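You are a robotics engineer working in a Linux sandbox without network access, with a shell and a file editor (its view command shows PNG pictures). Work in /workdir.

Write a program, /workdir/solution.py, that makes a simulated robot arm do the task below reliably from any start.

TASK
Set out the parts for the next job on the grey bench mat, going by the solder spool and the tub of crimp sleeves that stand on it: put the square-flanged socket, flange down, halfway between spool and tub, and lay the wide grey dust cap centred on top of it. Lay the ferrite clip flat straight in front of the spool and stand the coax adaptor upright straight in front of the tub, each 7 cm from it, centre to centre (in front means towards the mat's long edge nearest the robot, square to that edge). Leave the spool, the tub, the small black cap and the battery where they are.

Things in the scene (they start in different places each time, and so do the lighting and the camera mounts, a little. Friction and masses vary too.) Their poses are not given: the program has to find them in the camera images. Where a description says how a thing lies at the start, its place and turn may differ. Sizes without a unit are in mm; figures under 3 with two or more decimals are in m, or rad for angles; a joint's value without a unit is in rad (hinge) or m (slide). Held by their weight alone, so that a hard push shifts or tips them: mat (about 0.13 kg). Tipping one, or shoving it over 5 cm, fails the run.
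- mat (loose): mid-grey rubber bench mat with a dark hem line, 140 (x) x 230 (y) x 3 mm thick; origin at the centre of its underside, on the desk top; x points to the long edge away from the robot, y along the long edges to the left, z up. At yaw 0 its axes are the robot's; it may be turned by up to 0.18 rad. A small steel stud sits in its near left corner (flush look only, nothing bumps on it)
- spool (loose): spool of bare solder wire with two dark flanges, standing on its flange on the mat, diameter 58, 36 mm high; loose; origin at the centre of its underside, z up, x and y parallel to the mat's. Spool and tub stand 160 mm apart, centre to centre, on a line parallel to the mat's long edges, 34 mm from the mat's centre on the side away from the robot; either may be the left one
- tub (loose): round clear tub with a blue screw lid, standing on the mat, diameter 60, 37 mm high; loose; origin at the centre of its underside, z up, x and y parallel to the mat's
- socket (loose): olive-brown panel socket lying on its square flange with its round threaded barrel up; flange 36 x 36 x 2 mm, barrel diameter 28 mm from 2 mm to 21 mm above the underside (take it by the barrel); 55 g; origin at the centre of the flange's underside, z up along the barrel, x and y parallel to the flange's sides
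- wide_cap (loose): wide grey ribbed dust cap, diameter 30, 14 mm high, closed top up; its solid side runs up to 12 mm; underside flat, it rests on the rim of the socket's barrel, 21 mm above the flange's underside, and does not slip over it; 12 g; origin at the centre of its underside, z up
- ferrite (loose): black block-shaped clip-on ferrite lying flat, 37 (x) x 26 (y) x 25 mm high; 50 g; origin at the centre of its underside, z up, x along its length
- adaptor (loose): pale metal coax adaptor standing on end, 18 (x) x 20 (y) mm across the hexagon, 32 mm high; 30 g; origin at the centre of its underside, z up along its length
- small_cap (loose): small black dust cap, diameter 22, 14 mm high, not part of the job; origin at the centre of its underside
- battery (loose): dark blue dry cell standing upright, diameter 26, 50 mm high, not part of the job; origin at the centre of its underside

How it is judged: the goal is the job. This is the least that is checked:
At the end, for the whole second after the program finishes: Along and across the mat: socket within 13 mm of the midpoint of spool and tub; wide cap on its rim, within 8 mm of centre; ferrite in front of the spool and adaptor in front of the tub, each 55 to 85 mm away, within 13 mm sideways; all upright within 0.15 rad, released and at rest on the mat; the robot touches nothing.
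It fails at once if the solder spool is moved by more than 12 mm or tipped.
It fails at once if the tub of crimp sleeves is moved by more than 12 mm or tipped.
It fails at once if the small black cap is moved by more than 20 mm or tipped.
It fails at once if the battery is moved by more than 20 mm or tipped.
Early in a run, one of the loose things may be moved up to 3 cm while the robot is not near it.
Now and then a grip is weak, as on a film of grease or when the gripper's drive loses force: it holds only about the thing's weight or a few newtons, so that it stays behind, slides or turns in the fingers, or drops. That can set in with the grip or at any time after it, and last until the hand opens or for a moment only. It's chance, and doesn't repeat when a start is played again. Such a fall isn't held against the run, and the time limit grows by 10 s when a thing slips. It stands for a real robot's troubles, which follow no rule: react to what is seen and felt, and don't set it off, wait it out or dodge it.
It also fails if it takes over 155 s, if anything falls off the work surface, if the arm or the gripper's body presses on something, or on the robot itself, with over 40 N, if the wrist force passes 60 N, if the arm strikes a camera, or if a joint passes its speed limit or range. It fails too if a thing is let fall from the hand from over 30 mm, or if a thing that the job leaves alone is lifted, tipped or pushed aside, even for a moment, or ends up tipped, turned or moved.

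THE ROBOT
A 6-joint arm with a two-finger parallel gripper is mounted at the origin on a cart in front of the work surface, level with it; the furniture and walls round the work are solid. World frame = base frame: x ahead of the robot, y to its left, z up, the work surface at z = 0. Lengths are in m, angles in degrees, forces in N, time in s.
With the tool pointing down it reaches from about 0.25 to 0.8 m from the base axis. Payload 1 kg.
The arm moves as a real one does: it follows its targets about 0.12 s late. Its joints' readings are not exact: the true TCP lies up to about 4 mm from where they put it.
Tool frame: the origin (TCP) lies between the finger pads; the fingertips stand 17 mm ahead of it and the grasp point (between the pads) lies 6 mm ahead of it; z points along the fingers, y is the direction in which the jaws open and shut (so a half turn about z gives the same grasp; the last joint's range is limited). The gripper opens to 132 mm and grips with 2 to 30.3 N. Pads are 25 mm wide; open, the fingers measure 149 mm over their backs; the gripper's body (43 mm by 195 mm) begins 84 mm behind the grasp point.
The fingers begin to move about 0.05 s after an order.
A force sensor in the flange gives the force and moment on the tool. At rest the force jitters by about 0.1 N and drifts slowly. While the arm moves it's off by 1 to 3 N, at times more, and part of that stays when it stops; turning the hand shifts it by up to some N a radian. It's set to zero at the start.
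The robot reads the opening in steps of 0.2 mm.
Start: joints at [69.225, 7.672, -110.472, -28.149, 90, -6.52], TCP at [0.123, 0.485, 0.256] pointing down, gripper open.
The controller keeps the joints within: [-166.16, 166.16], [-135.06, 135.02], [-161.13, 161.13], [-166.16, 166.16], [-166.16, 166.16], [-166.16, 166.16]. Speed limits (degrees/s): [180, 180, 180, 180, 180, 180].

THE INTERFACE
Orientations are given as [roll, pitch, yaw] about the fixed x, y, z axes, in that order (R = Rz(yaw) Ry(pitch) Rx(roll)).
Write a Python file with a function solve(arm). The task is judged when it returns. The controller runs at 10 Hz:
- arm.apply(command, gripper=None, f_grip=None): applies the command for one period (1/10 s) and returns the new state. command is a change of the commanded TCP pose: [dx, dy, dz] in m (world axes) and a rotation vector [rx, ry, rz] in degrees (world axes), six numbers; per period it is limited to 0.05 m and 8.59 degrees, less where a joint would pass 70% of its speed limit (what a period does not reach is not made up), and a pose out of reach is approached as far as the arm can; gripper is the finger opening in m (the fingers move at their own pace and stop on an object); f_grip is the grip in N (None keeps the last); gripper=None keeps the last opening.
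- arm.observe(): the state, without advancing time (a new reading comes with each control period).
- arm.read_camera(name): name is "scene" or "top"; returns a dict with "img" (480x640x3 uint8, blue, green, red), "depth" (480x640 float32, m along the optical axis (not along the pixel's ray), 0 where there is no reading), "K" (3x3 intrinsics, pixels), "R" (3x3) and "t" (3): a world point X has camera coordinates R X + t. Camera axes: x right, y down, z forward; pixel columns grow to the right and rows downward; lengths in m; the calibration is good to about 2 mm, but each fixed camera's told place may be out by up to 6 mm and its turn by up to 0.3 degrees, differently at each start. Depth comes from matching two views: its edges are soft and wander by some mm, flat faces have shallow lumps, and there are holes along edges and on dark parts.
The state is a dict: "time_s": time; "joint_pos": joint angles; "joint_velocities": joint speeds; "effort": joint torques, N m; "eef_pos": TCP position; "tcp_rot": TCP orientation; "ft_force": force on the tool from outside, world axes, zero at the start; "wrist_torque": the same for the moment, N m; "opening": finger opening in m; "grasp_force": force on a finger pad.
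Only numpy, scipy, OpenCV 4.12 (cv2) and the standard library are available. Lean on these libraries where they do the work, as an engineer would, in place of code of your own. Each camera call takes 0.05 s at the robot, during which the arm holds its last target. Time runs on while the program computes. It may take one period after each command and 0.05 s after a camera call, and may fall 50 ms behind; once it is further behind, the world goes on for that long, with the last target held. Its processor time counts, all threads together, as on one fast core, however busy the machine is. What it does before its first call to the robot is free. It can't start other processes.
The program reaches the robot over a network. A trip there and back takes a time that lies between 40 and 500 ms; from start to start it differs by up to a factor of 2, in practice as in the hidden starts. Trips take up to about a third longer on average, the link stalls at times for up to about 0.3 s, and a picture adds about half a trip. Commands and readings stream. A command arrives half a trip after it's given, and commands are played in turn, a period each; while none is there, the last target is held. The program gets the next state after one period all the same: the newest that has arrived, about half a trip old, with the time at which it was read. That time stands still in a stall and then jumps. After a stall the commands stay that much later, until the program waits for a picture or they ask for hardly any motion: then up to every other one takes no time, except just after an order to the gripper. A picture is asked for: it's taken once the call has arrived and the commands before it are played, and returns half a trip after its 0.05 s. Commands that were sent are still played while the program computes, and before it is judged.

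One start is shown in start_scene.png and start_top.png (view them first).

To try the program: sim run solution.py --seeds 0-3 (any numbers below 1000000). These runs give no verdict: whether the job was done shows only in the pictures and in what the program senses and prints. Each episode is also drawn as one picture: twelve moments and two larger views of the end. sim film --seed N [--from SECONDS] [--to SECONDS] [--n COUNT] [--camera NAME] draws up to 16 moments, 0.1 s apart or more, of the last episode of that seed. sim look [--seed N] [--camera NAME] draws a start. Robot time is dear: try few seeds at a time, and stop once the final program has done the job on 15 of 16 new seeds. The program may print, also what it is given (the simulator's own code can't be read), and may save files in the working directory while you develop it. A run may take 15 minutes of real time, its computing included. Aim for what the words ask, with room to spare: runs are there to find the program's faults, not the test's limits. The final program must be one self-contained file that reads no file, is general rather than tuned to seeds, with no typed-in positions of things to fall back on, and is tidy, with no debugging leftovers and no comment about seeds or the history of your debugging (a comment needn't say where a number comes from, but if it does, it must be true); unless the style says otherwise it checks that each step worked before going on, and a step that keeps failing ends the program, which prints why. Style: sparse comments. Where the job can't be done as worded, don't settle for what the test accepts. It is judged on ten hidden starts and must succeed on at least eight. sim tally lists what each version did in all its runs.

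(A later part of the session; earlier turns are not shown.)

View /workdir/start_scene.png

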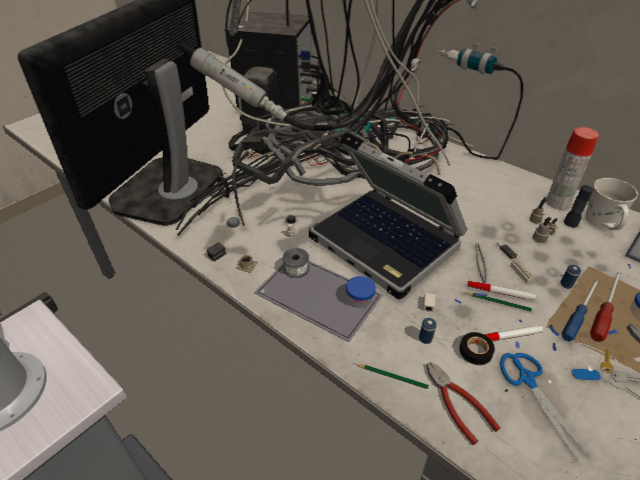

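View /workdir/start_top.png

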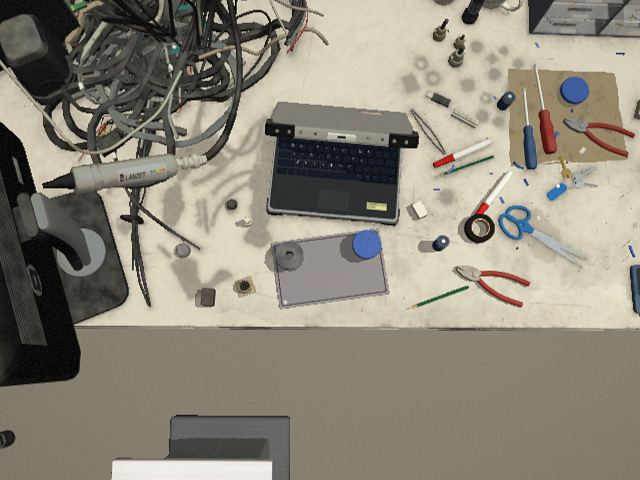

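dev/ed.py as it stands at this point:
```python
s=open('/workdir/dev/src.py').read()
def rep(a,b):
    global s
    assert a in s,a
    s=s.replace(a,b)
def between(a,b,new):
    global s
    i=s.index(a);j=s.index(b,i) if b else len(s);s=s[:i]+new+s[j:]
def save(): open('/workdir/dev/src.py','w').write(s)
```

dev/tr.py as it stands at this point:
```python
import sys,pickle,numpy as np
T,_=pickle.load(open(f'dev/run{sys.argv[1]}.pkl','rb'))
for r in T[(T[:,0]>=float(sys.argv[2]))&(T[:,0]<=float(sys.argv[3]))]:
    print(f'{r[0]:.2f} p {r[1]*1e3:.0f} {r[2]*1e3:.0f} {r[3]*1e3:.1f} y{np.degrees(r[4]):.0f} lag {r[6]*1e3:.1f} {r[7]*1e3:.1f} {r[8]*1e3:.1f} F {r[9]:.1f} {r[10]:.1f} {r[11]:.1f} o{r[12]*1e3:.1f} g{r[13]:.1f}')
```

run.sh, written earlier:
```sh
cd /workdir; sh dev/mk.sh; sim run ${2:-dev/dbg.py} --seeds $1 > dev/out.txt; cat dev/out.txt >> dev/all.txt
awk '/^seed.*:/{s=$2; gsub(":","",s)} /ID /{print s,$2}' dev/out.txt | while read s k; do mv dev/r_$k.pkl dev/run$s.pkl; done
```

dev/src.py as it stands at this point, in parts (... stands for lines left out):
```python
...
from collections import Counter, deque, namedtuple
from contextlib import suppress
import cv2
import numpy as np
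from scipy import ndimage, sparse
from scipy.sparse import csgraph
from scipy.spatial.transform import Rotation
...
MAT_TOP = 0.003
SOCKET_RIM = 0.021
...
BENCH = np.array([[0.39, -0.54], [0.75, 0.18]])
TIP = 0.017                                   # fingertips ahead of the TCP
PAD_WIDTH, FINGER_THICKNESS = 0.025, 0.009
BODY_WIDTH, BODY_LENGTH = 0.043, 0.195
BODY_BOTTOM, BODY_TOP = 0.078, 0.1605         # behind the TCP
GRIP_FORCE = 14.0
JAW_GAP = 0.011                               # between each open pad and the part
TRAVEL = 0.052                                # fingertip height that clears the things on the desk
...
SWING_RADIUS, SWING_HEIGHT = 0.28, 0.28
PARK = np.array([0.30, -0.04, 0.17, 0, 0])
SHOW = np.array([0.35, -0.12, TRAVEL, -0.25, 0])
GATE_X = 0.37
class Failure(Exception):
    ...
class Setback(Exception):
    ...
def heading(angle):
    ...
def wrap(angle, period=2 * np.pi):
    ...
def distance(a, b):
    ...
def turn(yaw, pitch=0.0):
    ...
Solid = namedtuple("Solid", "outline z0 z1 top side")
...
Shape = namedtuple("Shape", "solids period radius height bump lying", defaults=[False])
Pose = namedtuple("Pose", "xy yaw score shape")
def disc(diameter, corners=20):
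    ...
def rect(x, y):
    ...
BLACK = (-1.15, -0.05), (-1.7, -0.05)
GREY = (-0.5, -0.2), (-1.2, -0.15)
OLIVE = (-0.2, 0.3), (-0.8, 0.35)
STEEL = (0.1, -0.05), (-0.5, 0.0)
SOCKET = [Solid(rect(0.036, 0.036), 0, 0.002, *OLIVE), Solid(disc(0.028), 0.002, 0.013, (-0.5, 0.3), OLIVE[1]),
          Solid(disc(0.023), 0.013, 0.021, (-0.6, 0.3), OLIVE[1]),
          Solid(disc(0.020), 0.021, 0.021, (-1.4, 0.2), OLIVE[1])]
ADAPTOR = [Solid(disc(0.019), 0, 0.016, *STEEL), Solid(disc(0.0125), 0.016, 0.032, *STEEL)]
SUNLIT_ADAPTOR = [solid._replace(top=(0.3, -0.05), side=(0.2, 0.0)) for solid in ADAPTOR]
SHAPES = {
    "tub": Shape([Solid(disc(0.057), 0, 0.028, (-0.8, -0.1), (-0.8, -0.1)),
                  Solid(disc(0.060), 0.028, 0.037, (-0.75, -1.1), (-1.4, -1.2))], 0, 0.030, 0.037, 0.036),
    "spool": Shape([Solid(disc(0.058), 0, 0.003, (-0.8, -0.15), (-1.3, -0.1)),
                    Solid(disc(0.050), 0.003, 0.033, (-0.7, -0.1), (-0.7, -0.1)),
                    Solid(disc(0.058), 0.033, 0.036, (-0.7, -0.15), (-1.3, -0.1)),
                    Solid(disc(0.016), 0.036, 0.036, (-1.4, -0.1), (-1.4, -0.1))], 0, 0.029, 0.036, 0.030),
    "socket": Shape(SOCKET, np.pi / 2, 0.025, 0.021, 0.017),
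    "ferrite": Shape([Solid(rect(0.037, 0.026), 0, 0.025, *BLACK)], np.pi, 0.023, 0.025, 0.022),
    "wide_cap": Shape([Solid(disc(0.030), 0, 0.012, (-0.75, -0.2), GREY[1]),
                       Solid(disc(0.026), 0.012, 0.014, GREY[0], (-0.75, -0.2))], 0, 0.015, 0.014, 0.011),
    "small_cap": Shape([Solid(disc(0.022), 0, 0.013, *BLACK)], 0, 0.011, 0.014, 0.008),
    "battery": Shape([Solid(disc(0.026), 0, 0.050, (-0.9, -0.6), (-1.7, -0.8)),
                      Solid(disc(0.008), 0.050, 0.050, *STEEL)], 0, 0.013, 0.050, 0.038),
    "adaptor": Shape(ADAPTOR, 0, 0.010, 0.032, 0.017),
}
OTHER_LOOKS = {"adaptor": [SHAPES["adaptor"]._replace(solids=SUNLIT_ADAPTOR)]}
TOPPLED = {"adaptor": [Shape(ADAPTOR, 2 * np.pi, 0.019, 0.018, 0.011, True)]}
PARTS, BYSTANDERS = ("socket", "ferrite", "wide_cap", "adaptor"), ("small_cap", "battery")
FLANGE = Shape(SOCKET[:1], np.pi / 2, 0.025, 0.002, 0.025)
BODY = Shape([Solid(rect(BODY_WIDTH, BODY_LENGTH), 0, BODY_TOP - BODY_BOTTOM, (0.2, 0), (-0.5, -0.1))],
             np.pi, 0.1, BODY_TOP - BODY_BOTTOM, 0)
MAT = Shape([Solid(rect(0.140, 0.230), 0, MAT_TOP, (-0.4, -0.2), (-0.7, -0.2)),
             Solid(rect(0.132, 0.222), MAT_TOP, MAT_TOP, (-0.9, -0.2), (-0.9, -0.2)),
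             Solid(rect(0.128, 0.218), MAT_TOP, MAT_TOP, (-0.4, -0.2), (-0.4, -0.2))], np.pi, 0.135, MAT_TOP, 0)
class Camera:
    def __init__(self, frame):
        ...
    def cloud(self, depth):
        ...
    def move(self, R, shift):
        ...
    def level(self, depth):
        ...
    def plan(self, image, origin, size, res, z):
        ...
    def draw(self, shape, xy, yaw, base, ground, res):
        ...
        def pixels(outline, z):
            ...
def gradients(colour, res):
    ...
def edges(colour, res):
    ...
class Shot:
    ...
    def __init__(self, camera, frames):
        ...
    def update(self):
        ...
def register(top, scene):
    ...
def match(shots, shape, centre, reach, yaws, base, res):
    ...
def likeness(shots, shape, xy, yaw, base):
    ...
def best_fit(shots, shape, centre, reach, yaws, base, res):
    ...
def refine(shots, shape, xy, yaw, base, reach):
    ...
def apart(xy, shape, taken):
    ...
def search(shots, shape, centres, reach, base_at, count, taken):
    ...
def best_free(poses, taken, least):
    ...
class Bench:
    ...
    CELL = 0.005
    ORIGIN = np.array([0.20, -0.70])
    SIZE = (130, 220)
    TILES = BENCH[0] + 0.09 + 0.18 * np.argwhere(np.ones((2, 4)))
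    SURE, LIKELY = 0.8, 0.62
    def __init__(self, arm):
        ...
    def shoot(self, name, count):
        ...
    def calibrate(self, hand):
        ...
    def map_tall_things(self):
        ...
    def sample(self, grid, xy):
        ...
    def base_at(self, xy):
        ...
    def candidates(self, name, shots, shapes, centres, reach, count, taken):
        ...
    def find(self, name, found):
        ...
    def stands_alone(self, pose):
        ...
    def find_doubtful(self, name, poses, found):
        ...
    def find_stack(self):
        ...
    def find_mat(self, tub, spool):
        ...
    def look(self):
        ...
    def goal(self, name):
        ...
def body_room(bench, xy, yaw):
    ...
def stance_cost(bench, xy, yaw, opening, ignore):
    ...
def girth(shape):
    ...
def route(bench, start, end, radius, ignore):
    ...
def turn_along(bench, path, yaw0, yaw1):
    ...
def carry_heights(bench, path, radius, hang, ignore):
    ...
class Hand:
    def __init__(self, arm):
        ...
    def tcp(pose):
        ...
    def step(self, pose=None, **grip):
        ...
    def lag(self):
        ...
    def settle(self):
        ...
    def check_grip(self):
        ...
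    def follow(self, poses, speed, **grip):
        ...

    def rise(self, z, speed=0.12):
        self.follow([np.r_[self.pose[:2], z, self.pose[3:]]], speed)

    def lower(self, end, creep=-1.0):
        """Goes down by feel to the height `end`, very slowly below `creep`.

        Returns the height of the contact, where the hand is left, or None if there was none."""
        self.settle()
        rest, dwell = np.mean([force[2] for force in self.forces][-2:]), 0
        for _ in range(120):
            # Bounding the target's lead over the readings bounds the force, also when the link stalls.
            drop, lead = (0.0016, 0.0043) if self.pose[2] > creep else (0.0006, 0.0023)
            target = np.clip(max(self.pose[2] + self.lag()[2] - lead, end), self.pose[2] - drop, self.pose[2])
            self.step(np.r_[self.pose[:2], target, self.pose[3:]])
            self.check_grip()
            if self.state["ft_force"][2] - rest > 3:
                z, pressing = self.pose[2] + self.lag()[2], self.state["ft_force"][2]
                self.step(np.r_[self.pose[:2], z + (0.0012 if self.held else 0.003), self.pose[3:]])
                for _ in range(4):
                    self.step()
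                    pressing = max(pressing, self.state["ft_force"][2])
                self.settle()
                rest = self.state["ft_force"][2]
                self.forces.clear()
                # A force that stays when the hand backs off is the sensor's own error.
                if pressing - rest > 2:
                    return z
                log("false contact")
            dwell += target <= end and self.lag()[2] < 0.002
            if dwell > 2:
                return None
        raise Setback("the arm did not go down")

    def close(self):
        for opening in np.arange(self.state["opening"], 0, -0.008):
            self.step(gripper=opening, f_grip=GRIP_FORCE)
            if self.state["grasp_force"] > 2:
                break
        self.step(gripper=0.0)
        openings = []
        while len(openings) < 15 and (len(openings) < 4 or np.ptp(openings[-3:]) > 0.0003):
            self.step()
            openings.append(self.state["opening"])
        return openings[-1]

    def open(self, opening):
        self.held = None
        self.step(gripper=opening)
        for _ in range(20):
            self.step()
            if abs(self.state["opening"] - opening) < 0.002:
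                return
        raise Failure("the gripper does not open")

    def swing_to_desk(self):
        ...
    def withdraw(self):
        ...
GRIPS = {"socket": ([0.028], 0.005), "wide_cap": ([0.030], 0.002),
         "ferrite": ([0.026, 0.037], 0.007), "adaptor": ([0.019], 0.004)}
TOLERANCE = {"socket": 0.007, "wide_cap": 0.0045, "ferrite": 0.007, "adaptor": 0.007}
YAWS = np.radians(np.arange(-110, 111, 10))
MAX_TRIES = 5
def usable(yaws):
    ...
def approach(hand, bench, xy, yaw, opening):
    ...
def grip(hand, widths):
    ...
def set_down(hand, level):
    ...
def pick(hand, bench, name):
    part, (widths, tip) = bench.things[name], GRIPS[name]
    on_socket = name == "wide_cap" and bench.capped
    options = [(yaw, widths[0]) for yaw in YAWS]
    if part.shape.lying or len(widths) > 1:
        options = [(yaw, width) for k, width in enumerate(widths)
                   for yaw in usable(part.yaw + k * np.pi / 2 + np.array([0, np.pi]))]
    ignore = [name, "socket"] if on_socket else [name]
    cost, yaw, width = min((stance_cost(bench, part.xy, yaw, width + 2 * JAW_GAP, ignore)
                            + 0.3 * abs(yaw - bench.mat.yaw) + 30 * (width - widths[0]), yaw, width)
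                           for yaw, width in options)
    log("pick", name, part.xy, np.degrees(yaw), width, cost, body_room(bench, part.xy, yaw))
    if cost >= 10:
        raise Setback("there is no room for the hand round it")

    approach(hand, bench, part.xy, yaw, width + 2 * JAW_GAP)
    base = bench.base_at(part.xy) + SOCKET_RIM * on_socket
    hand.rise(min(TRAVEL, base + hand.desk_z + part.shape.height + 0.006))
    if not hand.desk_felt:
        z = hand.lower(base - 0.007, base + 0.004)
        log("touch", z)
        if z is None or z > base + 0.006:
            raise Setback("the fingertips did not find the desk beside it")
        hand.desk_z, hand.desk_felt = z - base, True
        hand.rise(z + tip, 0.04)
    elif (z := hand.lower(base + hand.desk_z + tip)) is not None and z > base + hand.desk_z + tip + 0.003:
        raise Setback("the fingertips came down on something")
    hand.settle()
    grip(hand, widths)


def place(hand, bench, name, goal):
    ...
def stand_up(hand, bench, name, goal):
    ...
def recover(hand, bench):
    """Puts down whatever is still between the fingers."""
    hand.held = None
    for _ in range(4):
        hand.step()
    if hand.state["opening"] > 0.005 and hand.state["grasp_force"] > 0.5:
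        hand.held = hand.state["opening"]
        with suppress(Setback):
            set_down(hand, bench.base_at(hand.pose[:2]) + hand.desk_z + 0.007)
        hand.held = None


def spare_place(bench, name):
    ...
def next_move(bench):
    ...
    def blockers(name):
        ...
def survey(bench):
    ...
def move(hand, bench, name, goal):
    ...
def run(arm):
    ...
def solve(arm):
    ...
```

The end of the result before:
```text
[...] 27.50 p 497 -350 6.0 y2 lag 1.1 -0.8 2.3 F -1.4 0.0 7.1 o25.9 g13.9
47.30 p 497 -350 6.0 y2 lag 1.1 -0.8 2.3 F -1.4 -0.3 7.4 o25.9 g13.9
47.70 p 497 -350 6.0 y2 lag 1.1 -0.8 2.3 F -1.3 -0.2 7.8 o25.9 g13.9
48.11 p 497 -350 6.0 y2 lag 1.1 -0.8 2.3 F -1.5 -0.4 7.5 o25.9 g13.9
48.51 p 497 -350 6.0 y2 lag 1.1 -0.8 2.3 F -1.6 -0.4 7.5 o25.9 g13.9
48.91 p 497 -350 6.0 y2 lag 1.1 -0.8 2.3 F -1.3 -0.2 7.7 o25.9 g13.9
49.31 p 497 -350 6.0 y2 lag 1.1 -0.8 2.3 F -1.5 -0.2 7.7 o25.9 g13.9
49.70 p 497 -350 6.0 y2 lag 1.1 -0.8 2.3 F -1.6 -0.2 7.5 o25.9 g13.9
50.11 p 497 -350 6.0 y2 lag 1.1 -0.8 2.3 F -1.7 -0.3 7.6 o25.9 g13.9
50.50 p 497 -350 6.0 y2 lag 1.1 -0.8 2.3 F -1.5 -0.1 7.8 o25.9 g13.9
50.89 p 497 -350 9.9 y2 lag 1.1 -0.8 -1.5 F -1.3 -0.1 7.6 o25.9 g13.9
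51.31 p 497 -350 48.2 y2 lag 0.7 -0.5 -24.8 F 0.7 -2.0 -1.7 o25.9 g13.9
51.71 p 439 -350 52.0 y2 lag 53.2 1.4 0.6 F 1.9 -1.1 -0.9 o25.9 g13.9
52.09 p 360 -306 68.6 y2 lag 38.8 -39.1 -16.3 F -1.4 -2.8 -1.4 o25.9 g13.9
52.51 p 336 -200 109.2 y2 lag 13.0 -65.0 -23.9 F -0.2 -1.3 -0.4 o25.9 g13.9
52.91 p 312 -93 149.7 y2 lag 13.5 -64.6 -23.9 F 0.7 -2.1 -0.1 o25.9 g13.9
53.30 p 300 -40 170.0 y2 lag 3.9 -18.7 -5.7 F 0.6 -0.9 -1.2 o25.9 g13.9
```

```bash
cd /workdir/dev; python - <<'E'
from ed import *
between('        rest, dwell = np.mean','    def close(','''        rest, dwell, heights = np.mean([force[2] for force in self.forces][-2:]), 0, []
        while dwell < 3:
            # Bounding the target's lead over the readings bounds the force, also when the link stalls.
            drop, lead, limit = (0.0016, 0.0043, 6) if self.pose[2] > creep else (0.0006, 0.0023, 3)
            target = np.clip(max(self.pose[2] + self.lag()[2] - lead, end), self.pose[2] - drop, self.pose[2])
            self.step(np.r_[self.pose[:2], target, self.pose[3:]])
            self.check_grip()
            heights.append(self.pose[2] + self.lag()[2])
            stuck = len(heights) > 15 and heights[-15] - heights[-1] < 0.0005
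            if stuck or self.state["ft_force"][2] - rest > limit:
                log("contact", stuck, self.state["ft_force"][2] - rest)
                self.step(np.r_[self.pose[:2], heights[-1] + (0.001 if self.held else 0.007), self.pose[3:]])
                for _ in range(2 if self.held else 6):
                    self.step()
                self.forces.clear()
                return heights[-1]
            dwell += target <= end and self.lag()[2] < 0.002
        return None

''')
rep("Returns the height of the contact, where the hand is left, or None if there was none.","Returns the height of the contact, from which the hand has eased off, or None if there was none.")
rep('''        hand.rise(z + tip, 0.04)
    elif (z :=''','''    if (z :=''')
rep('''    cost, yaw, width = min((stance_cost(bench, part.xy, yaw, width + 2 * JAW_GAP, ignore)
                            + 0.3 * abs(yaw - bench.mat.yaw) + 30 * (width - widths[0]), yaw, width)
                           for yaw, width in options)
    log("pick", name, part.xy, np.degrees(yaw), width,''','''    # The jaws open wider where there is room, in case the part is not quite where it was seen.
    cost, yaw, opening = min((stance_cost(bench, part.xy, yaw, width + 2 * gap, ignore) + 0.5 * (gap == JAW_GAP)
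                              + 0.3 * abs(yaw - bench.mat.yaw) + 30 * (width - widths[0]), yaw, width + 2 * gap)
                             for yaw, width in options for gap in (JAW_GAP, 1.7 * JAW_GAP))
    log("pick", name, part.xy, np.degrees(yaw), opening,''')
rep("approach(hand, bench, part.xy, yaw, width + 2 * JAW_GAP)","approach(hand, bench, part.xy, yaw, opening)")
rep('''        self.step(gripper=opening)
        for _ in range(20):
            self.step()
            if abs(self.state["opening"] - opening) < 0.002:
''','''        self.step(gripper=opening)
        for _ in range(20):
            self.step()
            if abs(self.state["opening"] - opening) < 0.002:
                self.forces.clear()
''')
rep('''        with suppress(Setback):
            set_down(hand, bench.base_at(hand.pose[:2]) + hand.desk_z + 0.007)
        hand.held = None
''','''        with suppress(Setback):
            hand.lower(bench.base_at(hand.pose[:2]) + hand.desk_z + 0.002)
        hand.open(hand.state["opening"] + 1.5 * JAW_GAP)
''')
save()
E
cd ..; sh dev/run.sh 0-2; cat dev/out.txt
```

```text
seed 0: ran (89.12 s, 4.77 s of it while the program computed)
  peaks (forces smoothed over 0.04 s; joint_speed as a share of its limit): {'wrist_N': 23.9, 'joint_speed': 0.46}
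  printed:
    5.0 calib [-0.005 -0.001] 0.6045
    6.6 mat [0. 0.] 0.0 0.5849
    6.6 look tub:573,-223,0(0.91) spool:544,-381,0(0.96) socket:570,-53,24(0.92) ferrite:487,57,30(0.98) wide_cap:492,-30,0(1.04) small_cap:641,-86,0(1.05) battery:578,-515,0(0.88) adaptor:569,125,0(0.74) adaptor
    6.6 pick socket [ 0.57  -0.053] -10.0 0.0654 0.0021 0.1061
    15.5 contact False 5.9869
    16.2 touch -0.0023
    18.7 grip 0.0265 13.9272
    18.7 place socket [ 0.5585 -0.302 ] 45.5994 36 0.0237 0.0914
    25.0 contact False 5.6696
    25.3 down 0.0001
    28.7 look tub:573,-223,0(0.91) spool:544,-381,0(0.97) socket:559,-305,78(0.93) ferrite:487,57,30(0.98) wide_cap:492,-30,0(1.04) small_cap:641,-86,0(1.04) battery:578,-515,0(0.88) adaptor:569,125,0(0.73) adaptor
    28.7 pick wide_cap [ 0.492 -0.03 ] -10.0 0.0674 0.0354 0.1159
    36.0 grip 0.029 0.6473
    37.8 grip 0.0284 13.9457
    37.8 place wide_cap [ 0.5595 -0.305 ] -60.0 54 0.0397 0.0839
    43.8 contact False 3.1032
    44.1 down -0.0001
    47.4 stack 0.8757 0.7255 0.0103 [ 0.    -0.002] 0.4979 [0. 0.]
    47.4 look socket:559,-305,78(0.93) wide_cap:559,-307,0(0.88) tub:573,-223,0(0.91) spool:544,-381,0(0.96) ferrite:487,57,30(0.98) small_cap:641,-86,0(1.04) battery:578,-515,0(0.88) adaptor:569,125,0(0.74) adaptor
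    47.4 pick ferrite [0.487 0.057] 30.0 0.0634 0.2177 0.0504
    54.9 grip 0.0265 13.6109
    54.9 place ferrite [ 0.4752 -0.3684] -10.4006 84 0.0277 0.0504
    62.0 contact False 3.0282
    62.3 down -0.0
    65.4 stack 0.8792 0.7261 0.0103 [ 0.    -0.002] 0.4968 [0. 0.]
    65.4 look socket:559,-305,78(0.93) wide_cap:559,-307,0(0.88) tub:573,-223,0(0.91) spool:544,-381,0(0.96) ferrite:474,-371,168(0.96) small_cap:641,-86,0(1.04) battery:578,-515,0(0.87) adaptor:569,125,0(0.73) adaptor
    65.4 pick adaptor [0.569 0.125] -80.0 0.0564 1.6246 0.0337
    74.1 grip 0.0194 2.3544
    75.9 grip 0.0186 13.9996
    75.9 place adaptor [ 0.5042 -0.2104] -30.0 54 0.0347 0.0337
    83.6 contact False 3.0671
    83.9 down 0.0005
    86.7 stack 0.8761 0.7258 0.0096 [ 0.    -0.002] 0.4965 [0. 0.]
    86.7 cands False:504,-211,0(1.00) False:559,-265,0(0.16) False:505,-209,0(0.55) False:543,-199,0(0.07) True:509,-205,45(0.67) True:506,-192,330(0.48)
    86.7 look socket:559,-305,78(0.93) wide_cap:559,-307,0(0.88) tub:573,-223,0(0.91) spool:544,-381,0(0.97) ferrite:474,-371,168(0.96) adaptor:504,-211,0(1.00) small_cap:641,-86,0(1.04) battery:578,-515,0(0.88)
    All four parts are seen in place.
    ID 3b0d7e
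seed 1: ran (80.29 s, 3.08 s of it while the program computed)
  peaks (forces smoothed over 0.04 s; joint_speed as a share of its limit): {'wrist_N': 32.59, 'joint_speed': 0.46}
  printed:
    4.9 calib [ 0.003 -0.007] 0.6037
    6.5 mat [0. 0.] 0.0 0.5463
    6.5 look tub:549,-183,0(1.02) spool:575,-340,0(1.02) socket:465,-96,63(0.97) ferrite:542,9,39(1.05) wide_cap:563,-91,0(1.09) adaptor:453,30,0(1.00) small_cap:644,-95,0(1.10) battery:587,-466,0(0.98)
    6.5 pick socket [ 0.465 -0.096] 10.0 0.0654 0.0031 0.183
    14.5 contact False 14.2175
    15.2 touch -0.0019
    17.5 grip 0.0265 13.8866
    17.5 place socket [ 0.562  -0.2615] -43.5969 35 0.0241 0.1017
    23.1 contact False 3.7606
    23.4 down -0.0001
    26.5 look tub:549,-183,0(1.02) spool:575,-340,0(1.03) socket:563,-261,12(0.90) ferrite:542,9,39(1.05) wide_cap:563,-91,0(1.09) adaptor:453,30,0(1.00) small_cap:644,-95,0(1.10) battery:587,-466,0(0.97)
    26.5 pick wide_cap [ 0.563 -0.091] 20.0 0.0674 0.0555 0.1215
    33.3 grip 0.0282 13.9752
    33.3 place wide_cap [ 0.563  -0.2605] 60.0 39 0.0401 0.0758
    39.0 contact False 4.4571
    39.3 down 0.0002
    42.5 stack 0.9802 0.7615 0.0039 [0.001 0.   ] 0.5209 [ 0.    -0.001]
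    42.5 look socket:563,-262,12(0.90) wide_cap:564,-261,0(0.98) tub:549,-183,0(1.02) spool:574,-340,0(1.02) ferrite:542,9,39(1.06) adaptor:453,30,0(1.00) small_cap:644,-95,0(1.10) battery:587,-466,0(0.97)
    42.5 pick ferrite [0.542 0.009] 39.0 0.0634 0.155 0.0823
    49.5 grip 0.0259 13.9852
    49.5 place ferrite [ 0.5049 -0.3514] 9.4031 54 0.0281 0.0823
    56.4 contact False 6.1955
    56.7 down 0.0001
    59.9 stack 0.985 0.7602 0.0042 [0.001 0.001] 0.5187 [0. 0.]
    59.9 look socket:563,-262,12(0.90) wide_cap:564,-261,0(0.98) tub:549,-183,0(1.02) spool:574,-340,0(1.03) ferrite:505,-352,12(1.02) adaptor:453,30,0(1.00) small_cap:644,-95,0(1.10) battery:587,-466,0(0.97)
    59.9 pick adaptor [0.453 0.03 ] 10.0 0.0564 0.0031 0.0582
    67.5 grip 0.0177 14.0001
    67.5 place adaptor [ 0.4799 -0.1944] 10.0 44 0.0351 0.0582
    74.8 down None
    77.6 stack 0.9861 0.7602 0.0035 [0.001 0.001] 0.5212 [0. 0.]
    77.6 cands False:480,-194,0(0.98) False:509,-195,0(0.18) False:481,-194,0(0.60) False:510,-195,0(0.02) True:484,-188,48(0.77) True:523,-154,219(0.41)
    77.6 look socket:563,-262,12(0.90) wide_cap:564,-261,0(0.99) tub:549,-183,0(1.02) spool:575,-340,0(1.03) ferrite:505,-352,9(1.02) adaptor:480,-194,0(0.98) small_cap:644,-95,0(1.10) battery:587,-466,0(0.97)
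    All four parts are seen in place.
    ID d79dc1
seed 2: ran (109.98 s, 4.51 s of it while the program computed)
  peaks (forces smoothed over 0.04 s; joint_speed as a share of its limit): {'wrist_N': 28.25, 'joint_speed': 0.49}
  printed:
    5.2 calib [-0.006 -0.001] 0.4516
    6.9 mat [0. 0.] 0.0 0.5134
    6.9 look tub:577,-208,0(1.00) spool:553,-367,0(0.95) socket:452,49,39(0.92) ferrite:549,123,168(0.86) wide_cap:467,-13,0(1.05) adaptor:590,-108,0(0.84) small_cap:676,-28,0(1.14) battery:596,-455,0(0.99)
    6.9 pick socket [0.452 0.049] -40.0 0.0654 0.1645 0.0585
    15.4 contact False 12.1177
    16.1 touch -0.0018
    18.4 grip 0.0265 11.7566
    18.4 place socket [ 0.565  -0.2875] -87.5836 62 0.0242 0.0439
    socket: the part slipped out of the fingers
    21.6 look tub:577,-208,0(1.00) spool:554,-367,0(0.93) socket:453,50,45(0.91) ferrite:549,123,168(0.86) wide_cap:467,-13,0(1.06) adaptor:590,-108,0(0.83) small_cap:676,-28,0(1.14) battery:596,-455,0(0.99)
    21.6 pick socket [0.4526 0.0496] -40.0 0.0654 0.1645 0.0577
    29.3 grip 0.0265 13.9928
    29.3 place socket [ 0.5655 -0.2875] -3.5836 61 0.0242 0.0403
    socket: the part slipped out of the fingers
    32.7 look tub:577,-208,0(1.00) spool:554,-367,0(0.95) socket:455,51,51(0.92) ferrite:549,123,168(0.87) wide_cap:467,-13,0(1.06) adaptor:590,-108,0(0.84) small_cap:676,-28,0(1.14) battery:596,-455,0(0.99)
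    32.7 pick socket [0.4546 0.0506] -40.0 0.0654 0.1645 0.0557
    40.4 grip 0.0267 13.8615
    40.4 place socket [ 0.5655 -0.2875] -9.5836 61 0.0242 0.0405
    48.0 contact False 4.7144
    48.3 down -0.0003
    51.5 look tub:577,-208,0(1.00) spool:553,-367,0(0.92) socket:567,-288,78(0.90) ferrite:549,123,168(0.85) wide_cap:467,-13,0(1.06) adaptor:590,-108,0(0.84) small_cap:676,-28,0(1.14) battery:596,-455,0(0.99)
    51.5 pick wide_cap [ 0.467 -0.013] -10.0 0.0674 0.0074 0.1085
    58.7 grip 0.0286 14.0001
    58.7 place wide_cap [ 0.5665 -0.2875] -10.0 52 0.0402 0.1085
    65.5 contact False 3.7543
    65.8 down -0.0002
    69.0 stack 0.9342 0.7401 0.009 [-0.001  0.   ] 0.4589 [0. 0.]
    69.0 look socket:567,-288,78(0.90) wide_cap:566,-288,0(0.93) tub:577,-208,0(1.00) spool:553,-367,0(0.94) ferrite:549,123,168(0.87) adaptor:590,-108,0(0.83) small_cap:676,-28,0(1.14) battery:596,-455,0(0.99)
    69.0 pick ferrite [0.549 0.123] 78.0 0.0744 1.4237 0.0358
    77.0 grip 0.0369 13.7757
    77.0 place ferrite [ 0.4838 -0.3566] -8.5836 82 0.0282 0.0358
    85.0 contact False 3.8443
    85.3 down 0.0002
    88.5 stack 0.9327 0.7397 0.0093 [-0.001  0.   ] 0.453 [0. 0.]
    88.5 look socket:567,-288,78(0.90) wide_cap:566,-288,0(0.93) tub:577,-208,0(1.00) spool:554,-367,0(0.94) ferrite:484,-358,84(1.02) adaptor:590,-108,0(0.83) small_cap:676,-28,0(1.14) battery:596,-455,0(0.98)
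    88.5 pick adaptor [ 0.59  -0.108] -10.0 0.0564 0.0074 0.0822
    97.3 grip 0.0184 13.9999
    97.3 place adaptor [ 0.5078 -0.1976] -10.0 16 0.0352 0.0822
    103.8 contact False 5.0677
    104.1 down 0.0006
    107.0 stack 0.9349 0.7406 0.0086 [-0.001  0.   ] 0.4569 [0. 0.]
    107.0 cands False:508,-198,0(0.89) False:525,-184,0(0.22) False:509,-198,0(0.44) False:538,-208,0(0.10) True:532,-180,3(0.52) True:513,-191,48(0.54)
    107.0 look socket:567,-288,78(0.90) wide_cap:566,-288,0(0.93) tub:577,-208,0(1.00) spool:554,-367,0(0.96) ferrite:484,-358,84(1.01) adaptor:508,-198,0(0.89) small_cap:676,-28,0(1.14) battery:596,-455,0(0.99)
    All four parts are seen in place.
    ID d7e658
seed 0 drawn, picture: /workdir/pics/film_50_0.png
seed 1 drawn, picture: /workdir/pics/film_50_1.png
seed 2 drawn, picture: /workdir/pics/film_50_2.png
3 run
```

View /workdir/pics/film_50_0.png

```bash
cd /workdir; python dev/tr.py 0 35 38; echo; python dev/tr.py 0 73.2 74.4; echo; python dev/tr.py 2 17.5 20; echo; python dev/tr.py 2 28.8 31; echo; python dev/tr.py 1 73 75; echo; python dev/tr.py 1 14 15.3
```

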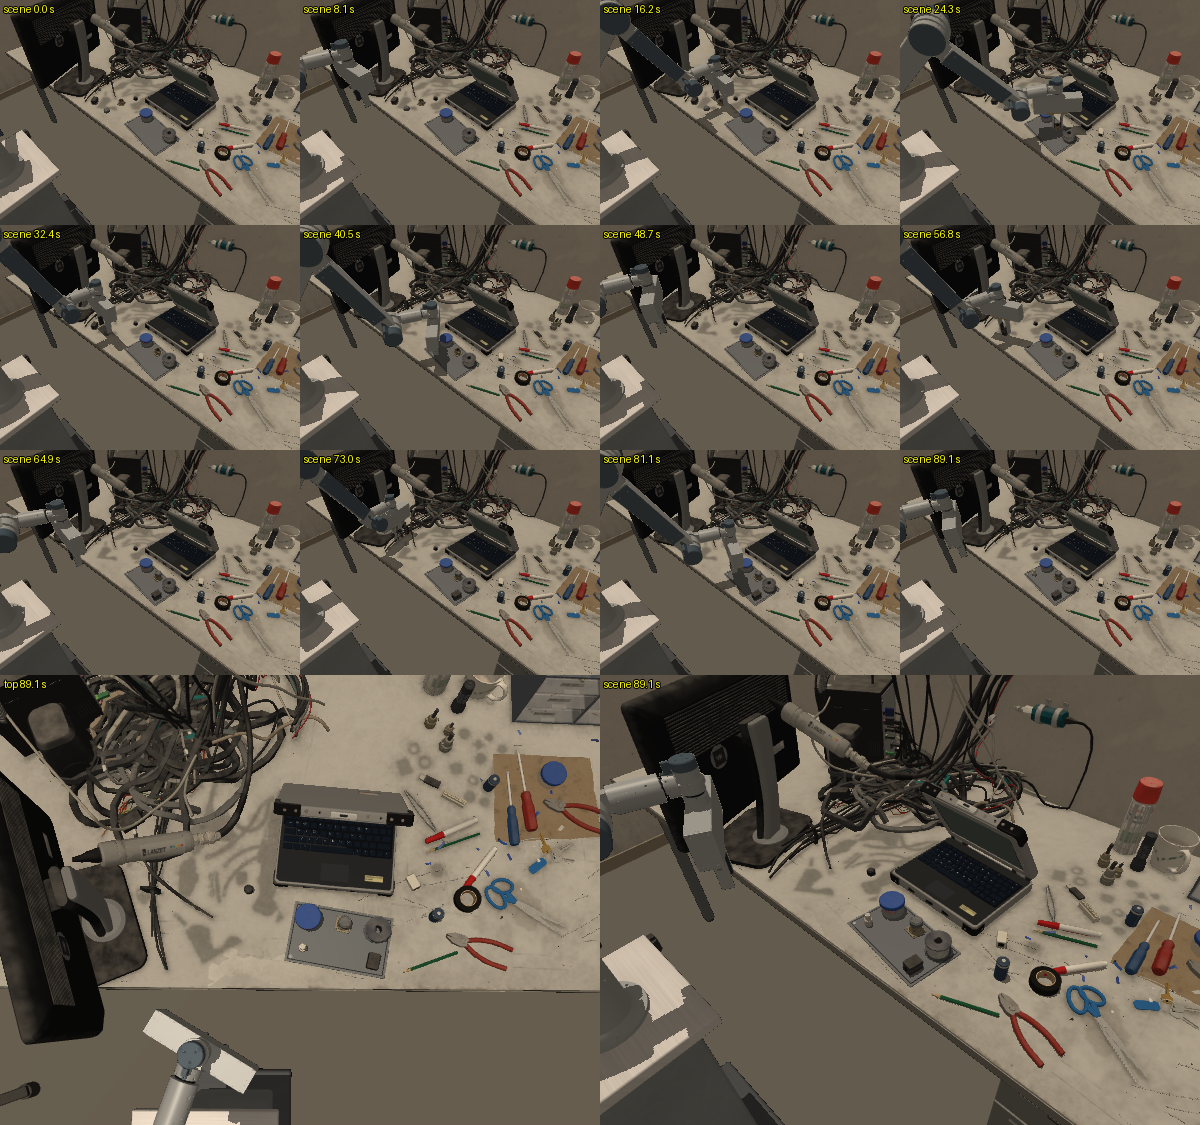

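```text
35.02 p 492 -30 -0.3 y-10 lag 0.0 0.3 0.4 F 6.4 -8.1 0.5 o65.7 g0.0
35.12 p 492 -30 -0.3 y-10 lag 0.0 0.3 0.4 F 6.2 -8.3 0.3 o58.4 g0.0
35.22 p 492 -30 -0.3 y-10 lag 0.0 0.3 0.4 F 6.0 -8.1 0.2 o51.5 g0.0
35.33 p 492 -30 -0.3 y-10 lag 0.0 0.3 0.4 F 6.1 -8.2 0.5 o42.4 g0.0
35.42 p 492 -30 -0.3 y-10 lag 0.0 0.3 0.4 F 6.0 -8.0 0.5 o35.5 g0.0
35.52 p 492 -30 -0.3 y-10 lag 0.0 0.3 0.4 F 6.2 -8.2 0.6 o28.4 g13.9
35.62 p 492 -30 -0.3 y-10 lag 0.0 0.3 0.4 F 6.4 -8.3 0.7 o28.4 g13.9
35.73 p 492 -30 -0.3 y-10 lag 0.2 0.3 0.5 F 6.6 -8.0 0.8 o29.0 g1.3
35.82 p 492 -30 -0.3 y-10 lag 0.2 0.3 0.5 F 5.8 -8.2 0.6 o29.0 g0.7
35.92 p 492 -30 -0.3 y-10 lag 0.2 0.3 0.5 F 5.8 -8.1 0.7 o29.0 g0.6
36.02 p 492 -30 -0.3 y-10 lag 0.2 0.3 0.5 F 5.9 -8.5 0.9 o29.0 g0.6
36.12 p 492 -30 -0.3 y-10 lag 0.1 0.3 0.5 F 6.0 -8.2 0.7 o29.0 g0.6
36.23 p 492 -30 -0.3 y-10 lag 0.2 0.3 0.5 F 6.2 -8.1 0.6 o30.7 g0.0
36.33 p 492 -30 -0.3 y-10 lag 0.2 0.3 0.5 F 5.9 -8.3 0.5 o49.5 g0.0
36.42 p 492 -30 -0.3 y-10 lag 0.2 0.3 0.5 F 5.8 -8.3 0.6 o64.9 g0.0
36.52 p 492 -30 -0.3 y-10 lag 0.2 0.3 0.5 F 5.9 -8.2 0.6 o67.0 g0.0
36.62 p 492 -30 -0.3 y-10 lag 0.1 0.3 0.5 F 5.8 -8.3 0.3 o67.4 g0.0
36.73 p 492 -30 -0.3 y-10 lag 0.2 0.3 0.5 F 6.0 -8.3 0.4 o67.2 g0.0
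36.83 p 492 -30 -0.3 y-10 lag 0.1 0.3 0.5 F 6.2 -7.9 0.6 o65.3 g0.0
36.92 p 492 -30 -0.3 y-10 lag 0.1 0.3 0.5 F 6.1 -8.1 0.7 o58.9 g0.0
37.02 p 492 -30 -0.3 y-10 lag 0.2 0.3 0.5 F 6.0 -8.1 0.7 o51.1 g0.0
37.12 p 492 -30 -0.3 y-10 lag 0.2 0.3 0.5 F 6.1 -8.0 0.3 o43.2 g0.0
37.23 p 492 -30 -0.3 y-10 lag 0.2 0.3 0.5 F 6.0 -8.2 0.4 o34.2 g0.0
37.33 p 492 -30 -0.3 y-10 lag 0.1 0.3 0.5 F 6.1 -8.5 0.3 o28.4 g14.0
37.42 p 492 -30 -0.3 y-10 lag 0.1 0.3 0.5 F 5.8 -8.0 0.6 o28.4 g13.9
37.52 p 492 -30 -0.3 y-10 lag 0.1 0.3 0.5 F 6.0 -8.3 0.5 o28.4 g13.9
37.62 p 492 -30 -0.3 y-10 lag 0.1 0.3 0.5 F 5.8 -8.5 0.5 o28.4 g13.9
37.73 p 492 -30 -0.3 y-10 lag 0.1 0.3 0.5 F 6.1 -8.3 0.4 o28.4 g13.9
37.83 p 492 -30 -0.3 y-10 lag 0.1 0.3 0.5 F 6.2 -8.2 -0.0 o28.4 g13.9
37.92 p 492 -30 1.1 y-10 lag 0.2 0.3 -0.9 F 6.2 -8.5 0.4 o28.4 g13.9

73.28 p 569 125 1.7 y-80 lag 0.1 0.1 0.4 F 0.4 -14.7 0.3 o18.6 g14.0
73.37 p 569 125 1.7 y-80 lag 0.1 0.0 0.4 F 0.6 -14.8 0.4 o18.6 g14.0
73.48 p 569 125 1.7 y-80 lag 0.1 0.0 0.4 F 0.2 -14.6 0.9 o18.6 g14.0
73.58 p 569 125 1.7 y-80 lag 0.1 0.0 0.4 F 0.2 -14.8 0.5 o18.6 g14.0
73.68 p 569 125 1.7 y-80 lag 0.1 0.0 0.4 F 0.9 -14.8 0.6 o18.6 g14.0
73.78 p 569 125 1.7 y-80 lag 0.1 0.1 0.4 F 0.3 -14.5 0.5 o19.0 g5.8
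73.88 p 569 125 1.7 y-80 lag 0.1 0.0 0.4 F 0.4 -14.6 0.4 o19.4 g2.4
73.98 p 569 125 1.7 y-80 lag 0.1 0.0 0.4 F 0.4 -14.7 0.4 o19.4 g2.4
74.08 p 569 125 1.7 y-80 lag 0.1 0.0 0.4 F 0.4 -14.9 0.6 o19.4 g2.4
74.18 p 569 125 1.7 y-80 lag 0.1 0.0 0.4 F 0.4 -14.6 0.1 o19.4 g2.4
74.28 p 569 125 1.7 y-80 lag 0.1 0.0 0.4 F 0.4 -14.7 0.1 o24.8 g0.0
74.38 p 569 125 1.7 y-80 lag 0.1 0.0 0.4 F 0.4 -15.0 0.3 o45.7 g0.0
74.38 p 569 125 1.7 y-80 lag 0.1 0.0 0.4 F 0.4 -15.0 0.3 o45.7 g0.0

17.57 p 452 49 3.2 y-40 lag 0.0 -0.0 0.5 F -3.2 -0.7 -0.3 o50.3 g0.0
17.67 p 452 49 3.2 y-40 lag 0.0 -0.0 0.5 F -3.2 -0.9 -0.4 o42.4 g0.0
17.77 p 452 49 3.2 y-40 lag 0.0 0.0 0.5 F -2.9 -0.6 -0.4 o34.4 g0.0
17.87 p 452 49 3.2 y-40 lag 0.0 0.0 0.5 F -2.7 -0.5 -0.4 o26.7 g14.1
17.95 p 452 49 3.2 y-40 lag 0.0 0.0 0.4 F -3.3 -0.8 -0.8 o26.5 g13.9
18.05 p 452 49 3.2 y-40 lag 0.1 0.0 0.5 F -3.3 -0.7 2.1 o26.5 g12.8
18.17 p 452 49 3.2 y-40 lag 0.2 0.0 0.6 F -3.5 -0.7 1.6 o26.5 g11.8
18.26 p 452 49 3.2 y-40 lag 0.2 0.0 0.6 F -3.3 -0.7 1.8 o26.5 g11.8
18.37 p 452 49 3.2 y-40 lag 0.2 0.0 0.6 F -3.4 -0.7 1.9 o26.5 g11.8
18.46 p 452 49 4.6 y-40 lag 0.2 0.0 -0.8 F -3.3 -0.9 1.6 o26.5 g11.8
18.57 p 452 49 7.4 y-40 lag 0.2 0.0 -3.6 F -3.5 -0.6 1.6 o26.5 g11.8
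18.66 p 452 49 11.6 y-40 lag 0.2 0.0 -7.8 F -3.5 -0.5 1.6 o26.5 g11.8
18.77 p 452 49 15.8 y-40 lag -0.4 0.0 -11.5 F -2.7 -0.1 0.7 o26.5 g11.8
18.87 p 452 49 20.0 y-40 lag -0.3 0.0 -11.8 F -2.9 -0.6 0.8 o25.7 g11.8
18.96 p 452 49 22.8 y-40 lag 0.0 0.0 -9.8 F -3.1 0.2 1.2 o24.8 g11.8
18.97 p 452 49 24.2 y-40 lag 0.1 0.0 -10.8 F -3.2 0.2 0.9 o24.6 g11.8
19.17 p 456 51 24.2 y-40 lag -3.5 -1.6 -2.4 F -3.5 -0.1 0.0 o1.7 g0.0
19.27 p 456 51 24.2 y-40 lag -3.4 -1.6 -0.8 F -3.1 -0.5 0.1 o0.4 g0.0
19.36 p 456 51 24.2 y-40 lag -3.7 -1.6 -0.6 F -3.0 -0.3 -0.5 o0.4 g0.0
19.46 p 456 51 24.2 y-40 lag -4.4 -1.5 -0.9 F -3.1 -0.4 -0.9 o0.4 g0.0
19.55 p 456 51 24.2 y-40 lag -2.3 -1.1 0.0 F -3.3 -0.4 -0.3 o0.4 g0.0
19.66 p 456 51 27.3 y-40 lag -0.6 -0.6 -2.2 F -3.1 -0.4 -0.0 o0.4 g0.0
19.77 p 456 51 33.5 y-40 lag -0.3 -0.3 -8.3 F -3.0 -0.3 0.2 o0.4 g0.0
19.87 p 456 51 42.7 y-40 lag -1.0 -0.1 -17.8 F -3.5 -0.2 -0.7 o0.4 g0.0
19.96 p 456 51 48.9 y-40 lag -1.3 0.1 -20.6 F -3.0 0.1 -1.1 o0.4 g0.0

28.88 p 453 50 3.2 y-40 lag 0.0 0.2 0.4 F -3.8 -0.6 2.2 o26.7 g14.0
28.98 p 453 50 3.2 y-40 lag 0.2 0.2 0.5 F -3.7 -0.4 1.7 o26.5 g14.0
29.07 p 453 50 3.2 y-40 lag 0.2 0.2 0.5 F -3.8 -0.7 1.8 o26.5 g14.0
29.17 p 453 50 3.2 y-40 lag 0.2 0.2 0.5 F -3.8 -0.5 1.7 o26.5 g14.0
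29.27 p 453 50 3.2 y-40 lag 0.2 0.2 0.5 F -3.5 -0.6 1.3 o26.5 g14.0
29.38 p 453 50 4.6 y-40 lag 0.2 0.2 -0.9 F -3.9 -0.9 1.4 o26.5 g14.0
29.47 p 453 50 7.4 y-40 lag 0.2 0.2 -3.7 F -3.6 -0.7 1.8 o26.5 g14.0
29.58 p 453 50 11.6 y-40 lag 0.2 0.2 -7.9 F -3.9 -0.4 1.7 o26.5 g14.0
29.68 p 453 50 15.8 y-40 lag 0.1 0.2 -11.7 F -3.1 -0.3 0.9 o26.5 g14.0
29.78 p 453 50 20.0 y-40 lag 0.3 0.1 -12.7 F -3.9 -0.6 0.8 o25.7 g14.0
29.88 p 453 50 22.8 y-40 lag 1.3 0.1 -10.2 F -3.8 -1.0 0.7 o24.6 g14.0
29.98 p 453 50 24.2 y-40 lag 2.2 0.1 -6.4 F -7.7 -1.4 12.5 o20.4 g11.1
30.08 p 453 50 24.2 y-40 lag 1.8 -0.0 -2.5 F -3.0 -0.9 -0.2 o2.5 g0.0
30.18 p 453 50 24.2 y-40 lag 1.2 0.0 -0.4 F -3.1 0.1 -0.1 o0.4 g0.0
30.28 p 453 50 24.2 y-40 lag 0.7 0.0 0.7 F -3.1 -0.3 -0.1 o0.4 g0.0
30.38 p 453 50 24.2 y-40 lag 0.4 0.0 0.6 F -3.0 -0.4 -0.3 o0.4 g0.0
30.48 p 453 50 27.3 y-40 lag 0.2 0.1 -2.6 F -3.2 -0.7 0.1 o0.4 g0.0
30.57 p 453 50 33.5 y-40 lag 0.1 0.1 -8.8 F -3.0 -0.6 -0.0 o0.4 g0.0
30.63 p 453 50 42.7 y-40 lag 0.1 0.1 -18.1 F -3.6 -0.5 -0.3 o0.4 g0.0
30.63 p 453 50 48.9 y-40 lag 0.1 0.1 -24.2 F -3.6 -0.5 -0.3 o0.4 g0.0
30.63 p 453 50 52.0 y-40 lag 0.1 0.1 -27.3 F -3.6 -0.5 -0.3 o0.4 g0.0
30.98 p 446 43 52.0 y-40 lag 7.1 7.2 -17.1 F -3.3 -0.6 -0.1 o0.4 g0.0

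73.03 p 480 -194 11.1 y10 lag 0.1 0.1 3.2 F -5.1 -0.2 0.1 o17.5 g8.2
73.13 p 480 -194 10.0 y10 lag 0.1 0.1 3.0 F -5.9 0.0 0.7 o17.5 g8.2
73.24 p 480 -194 8.8 y10 lag 0.0 0.1 3.3 F -5.4 -0.1 0.1 o17.5 g8.2
73.34 p 480 -194 7.8 y10 lag 0.1 0.1 3.4 F -5.4 -0.2 -0.1 o17.5 g8.2
73.42 p 480 -194 6.9 y10 lag 0.1 0.1 3.4 F -5.3 -0.4 0.3 o17.5 g8.2
73.54 p 480 -194 6.9 y10 lag 0.0 0.1 1.9 F -5.6 -0.2 -0.4 o17.5 g8.2
73.64 p 480 -194 6.6 y10 lag 0.0 0.1 1.3 F -6.0 0.1 0.0 o17.5 g8.2
73.69 p 480 -194 6.0 y10 lag -0.0 0.1 1.5 F -5.3 -0.2 -0.0 o17.5 g8.2
73.83 p 480 -194 5.4 y10 lag 0.0 0.1 1.9 F -5.2 -0.4 -0.2 o17.5 g8.2
73.93 p 480 -194 5.0 y10 lag 0.1 0.1 2.0 F -5.4 -0.3 -0.2 o17.5 g8.2
74.04 p 480 -194 4.7 y10 lag 0.1 0.1 1.6 F -5.4 -0.4 0.2 o17.5 g8.2
74.13 p 480 -194 4.1 y10 lag 0.0 0.1 1.6 F -5.4 -0.3 -0.3 o17.5 g8.2
74.23 p 480 -194 3.5 y10 lag 0.0 0.1 1.9 F -5.5 0.0 1.2 o17.5 g8.2
74.33 p 480 -194 3.1 y10 lag 0.2 -0.0 2.1 F -5.2 -0.3 1.0 o17.5 g8.2
74.44 p 480 -194 2.9 y10 lag 0.2 0.0 1.6 F -5.0 -0.2 1.1 o17.5 g8.2
74.53 p 480 -194 2.3 y10 lag 0.2 0.0 1.7 F -5.6 -0.2 1.0 o17.5 g8.2
74.62 p 480 -194 2.1 y10 lag 0.1 0.1 1.5 F -5.3 -0.3 0.5 o17.5 g8.2
74.74 p 480 -194 2.1 y10 lag 0.1 0.1 1.1 F -5.5 -0.2 1.0 o17.5 g8.2
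74.83 p 480 -194 2.1 y10 lag 0.1 0.1 0.7 F -5.3 -0.5 1.4 o17.5 g8.2
74.92 p 480 -194 2.1 y10 lag 0.1 0.1 0.5 F -5.4 -0.5 1.4 o17.5 g8.2

14.09 p 465 -96 -1.8 y10 lag 0.1 0.2 1.6 F -5.5 -0.0 0.4 o65.5 g0.0
14.19 p 465 -96 -2.4 y10 lag 0.1 0.2 1.6 F -5.2 -0.1 0.6 o65.5 g0.0
14.29 p 465 -96 -3.0 y10 lag 0.1 0.2 1.8 F -5.3 0.4 0.4 o65.5 g0.0
14.38 p 465 -96 -3.5 y10 lag 0.1 0.2 1.8 F -5.7 -0.3 0.2 o65.5 g0.0
14.48 p 465 -96 -4.0 y10 lag 0.1 0.1 2.1 F -15.2 1.3 14.2 o65.5 g7.2
14.58 p 465 -96 5.1 y10 lag 0.2 0.1 -7.0 F -21.8 1.9 23.2 o65.5 g11.6
14.69 p 465 -96 5.1 y10 lag 0.2 0.1 -7.1 F -23.3 2.0 24.9 o65.5 g12.6
14.78 p 465 -96 5.1 y10 lag -0.1 0.2 -4.9 F -5.3 -0.6 -0.1 o65.5 g0.0
14.88 p 465 -96 5.1 y10 lag 0.9 -0.1 -0.9 F -5.3 -0.1 0.4 o65.5 g0.0
14.98 p 465 -96 5.1 y10 lag 0.9 -0.1 -0.2 F -5.6 0.1 -0.0 o65.5 g0.0
15.08 p 465 -96 5.1 y10 lag 1.0 -0.1 0.1 F -5.6 -0.5 -0.1 o65.5 g0.0
15.18 p 465 -96 5.1 y10 lag 1.1 -0.2 0.5 F -5.7 -0.4 -0.3 o65.5 g0.0
15.29 p 465 -96 5.1 y10 lag 1.1 -0.2 0.7 F -5.5 -0.3 -0.2 o65.5 g0.0
```

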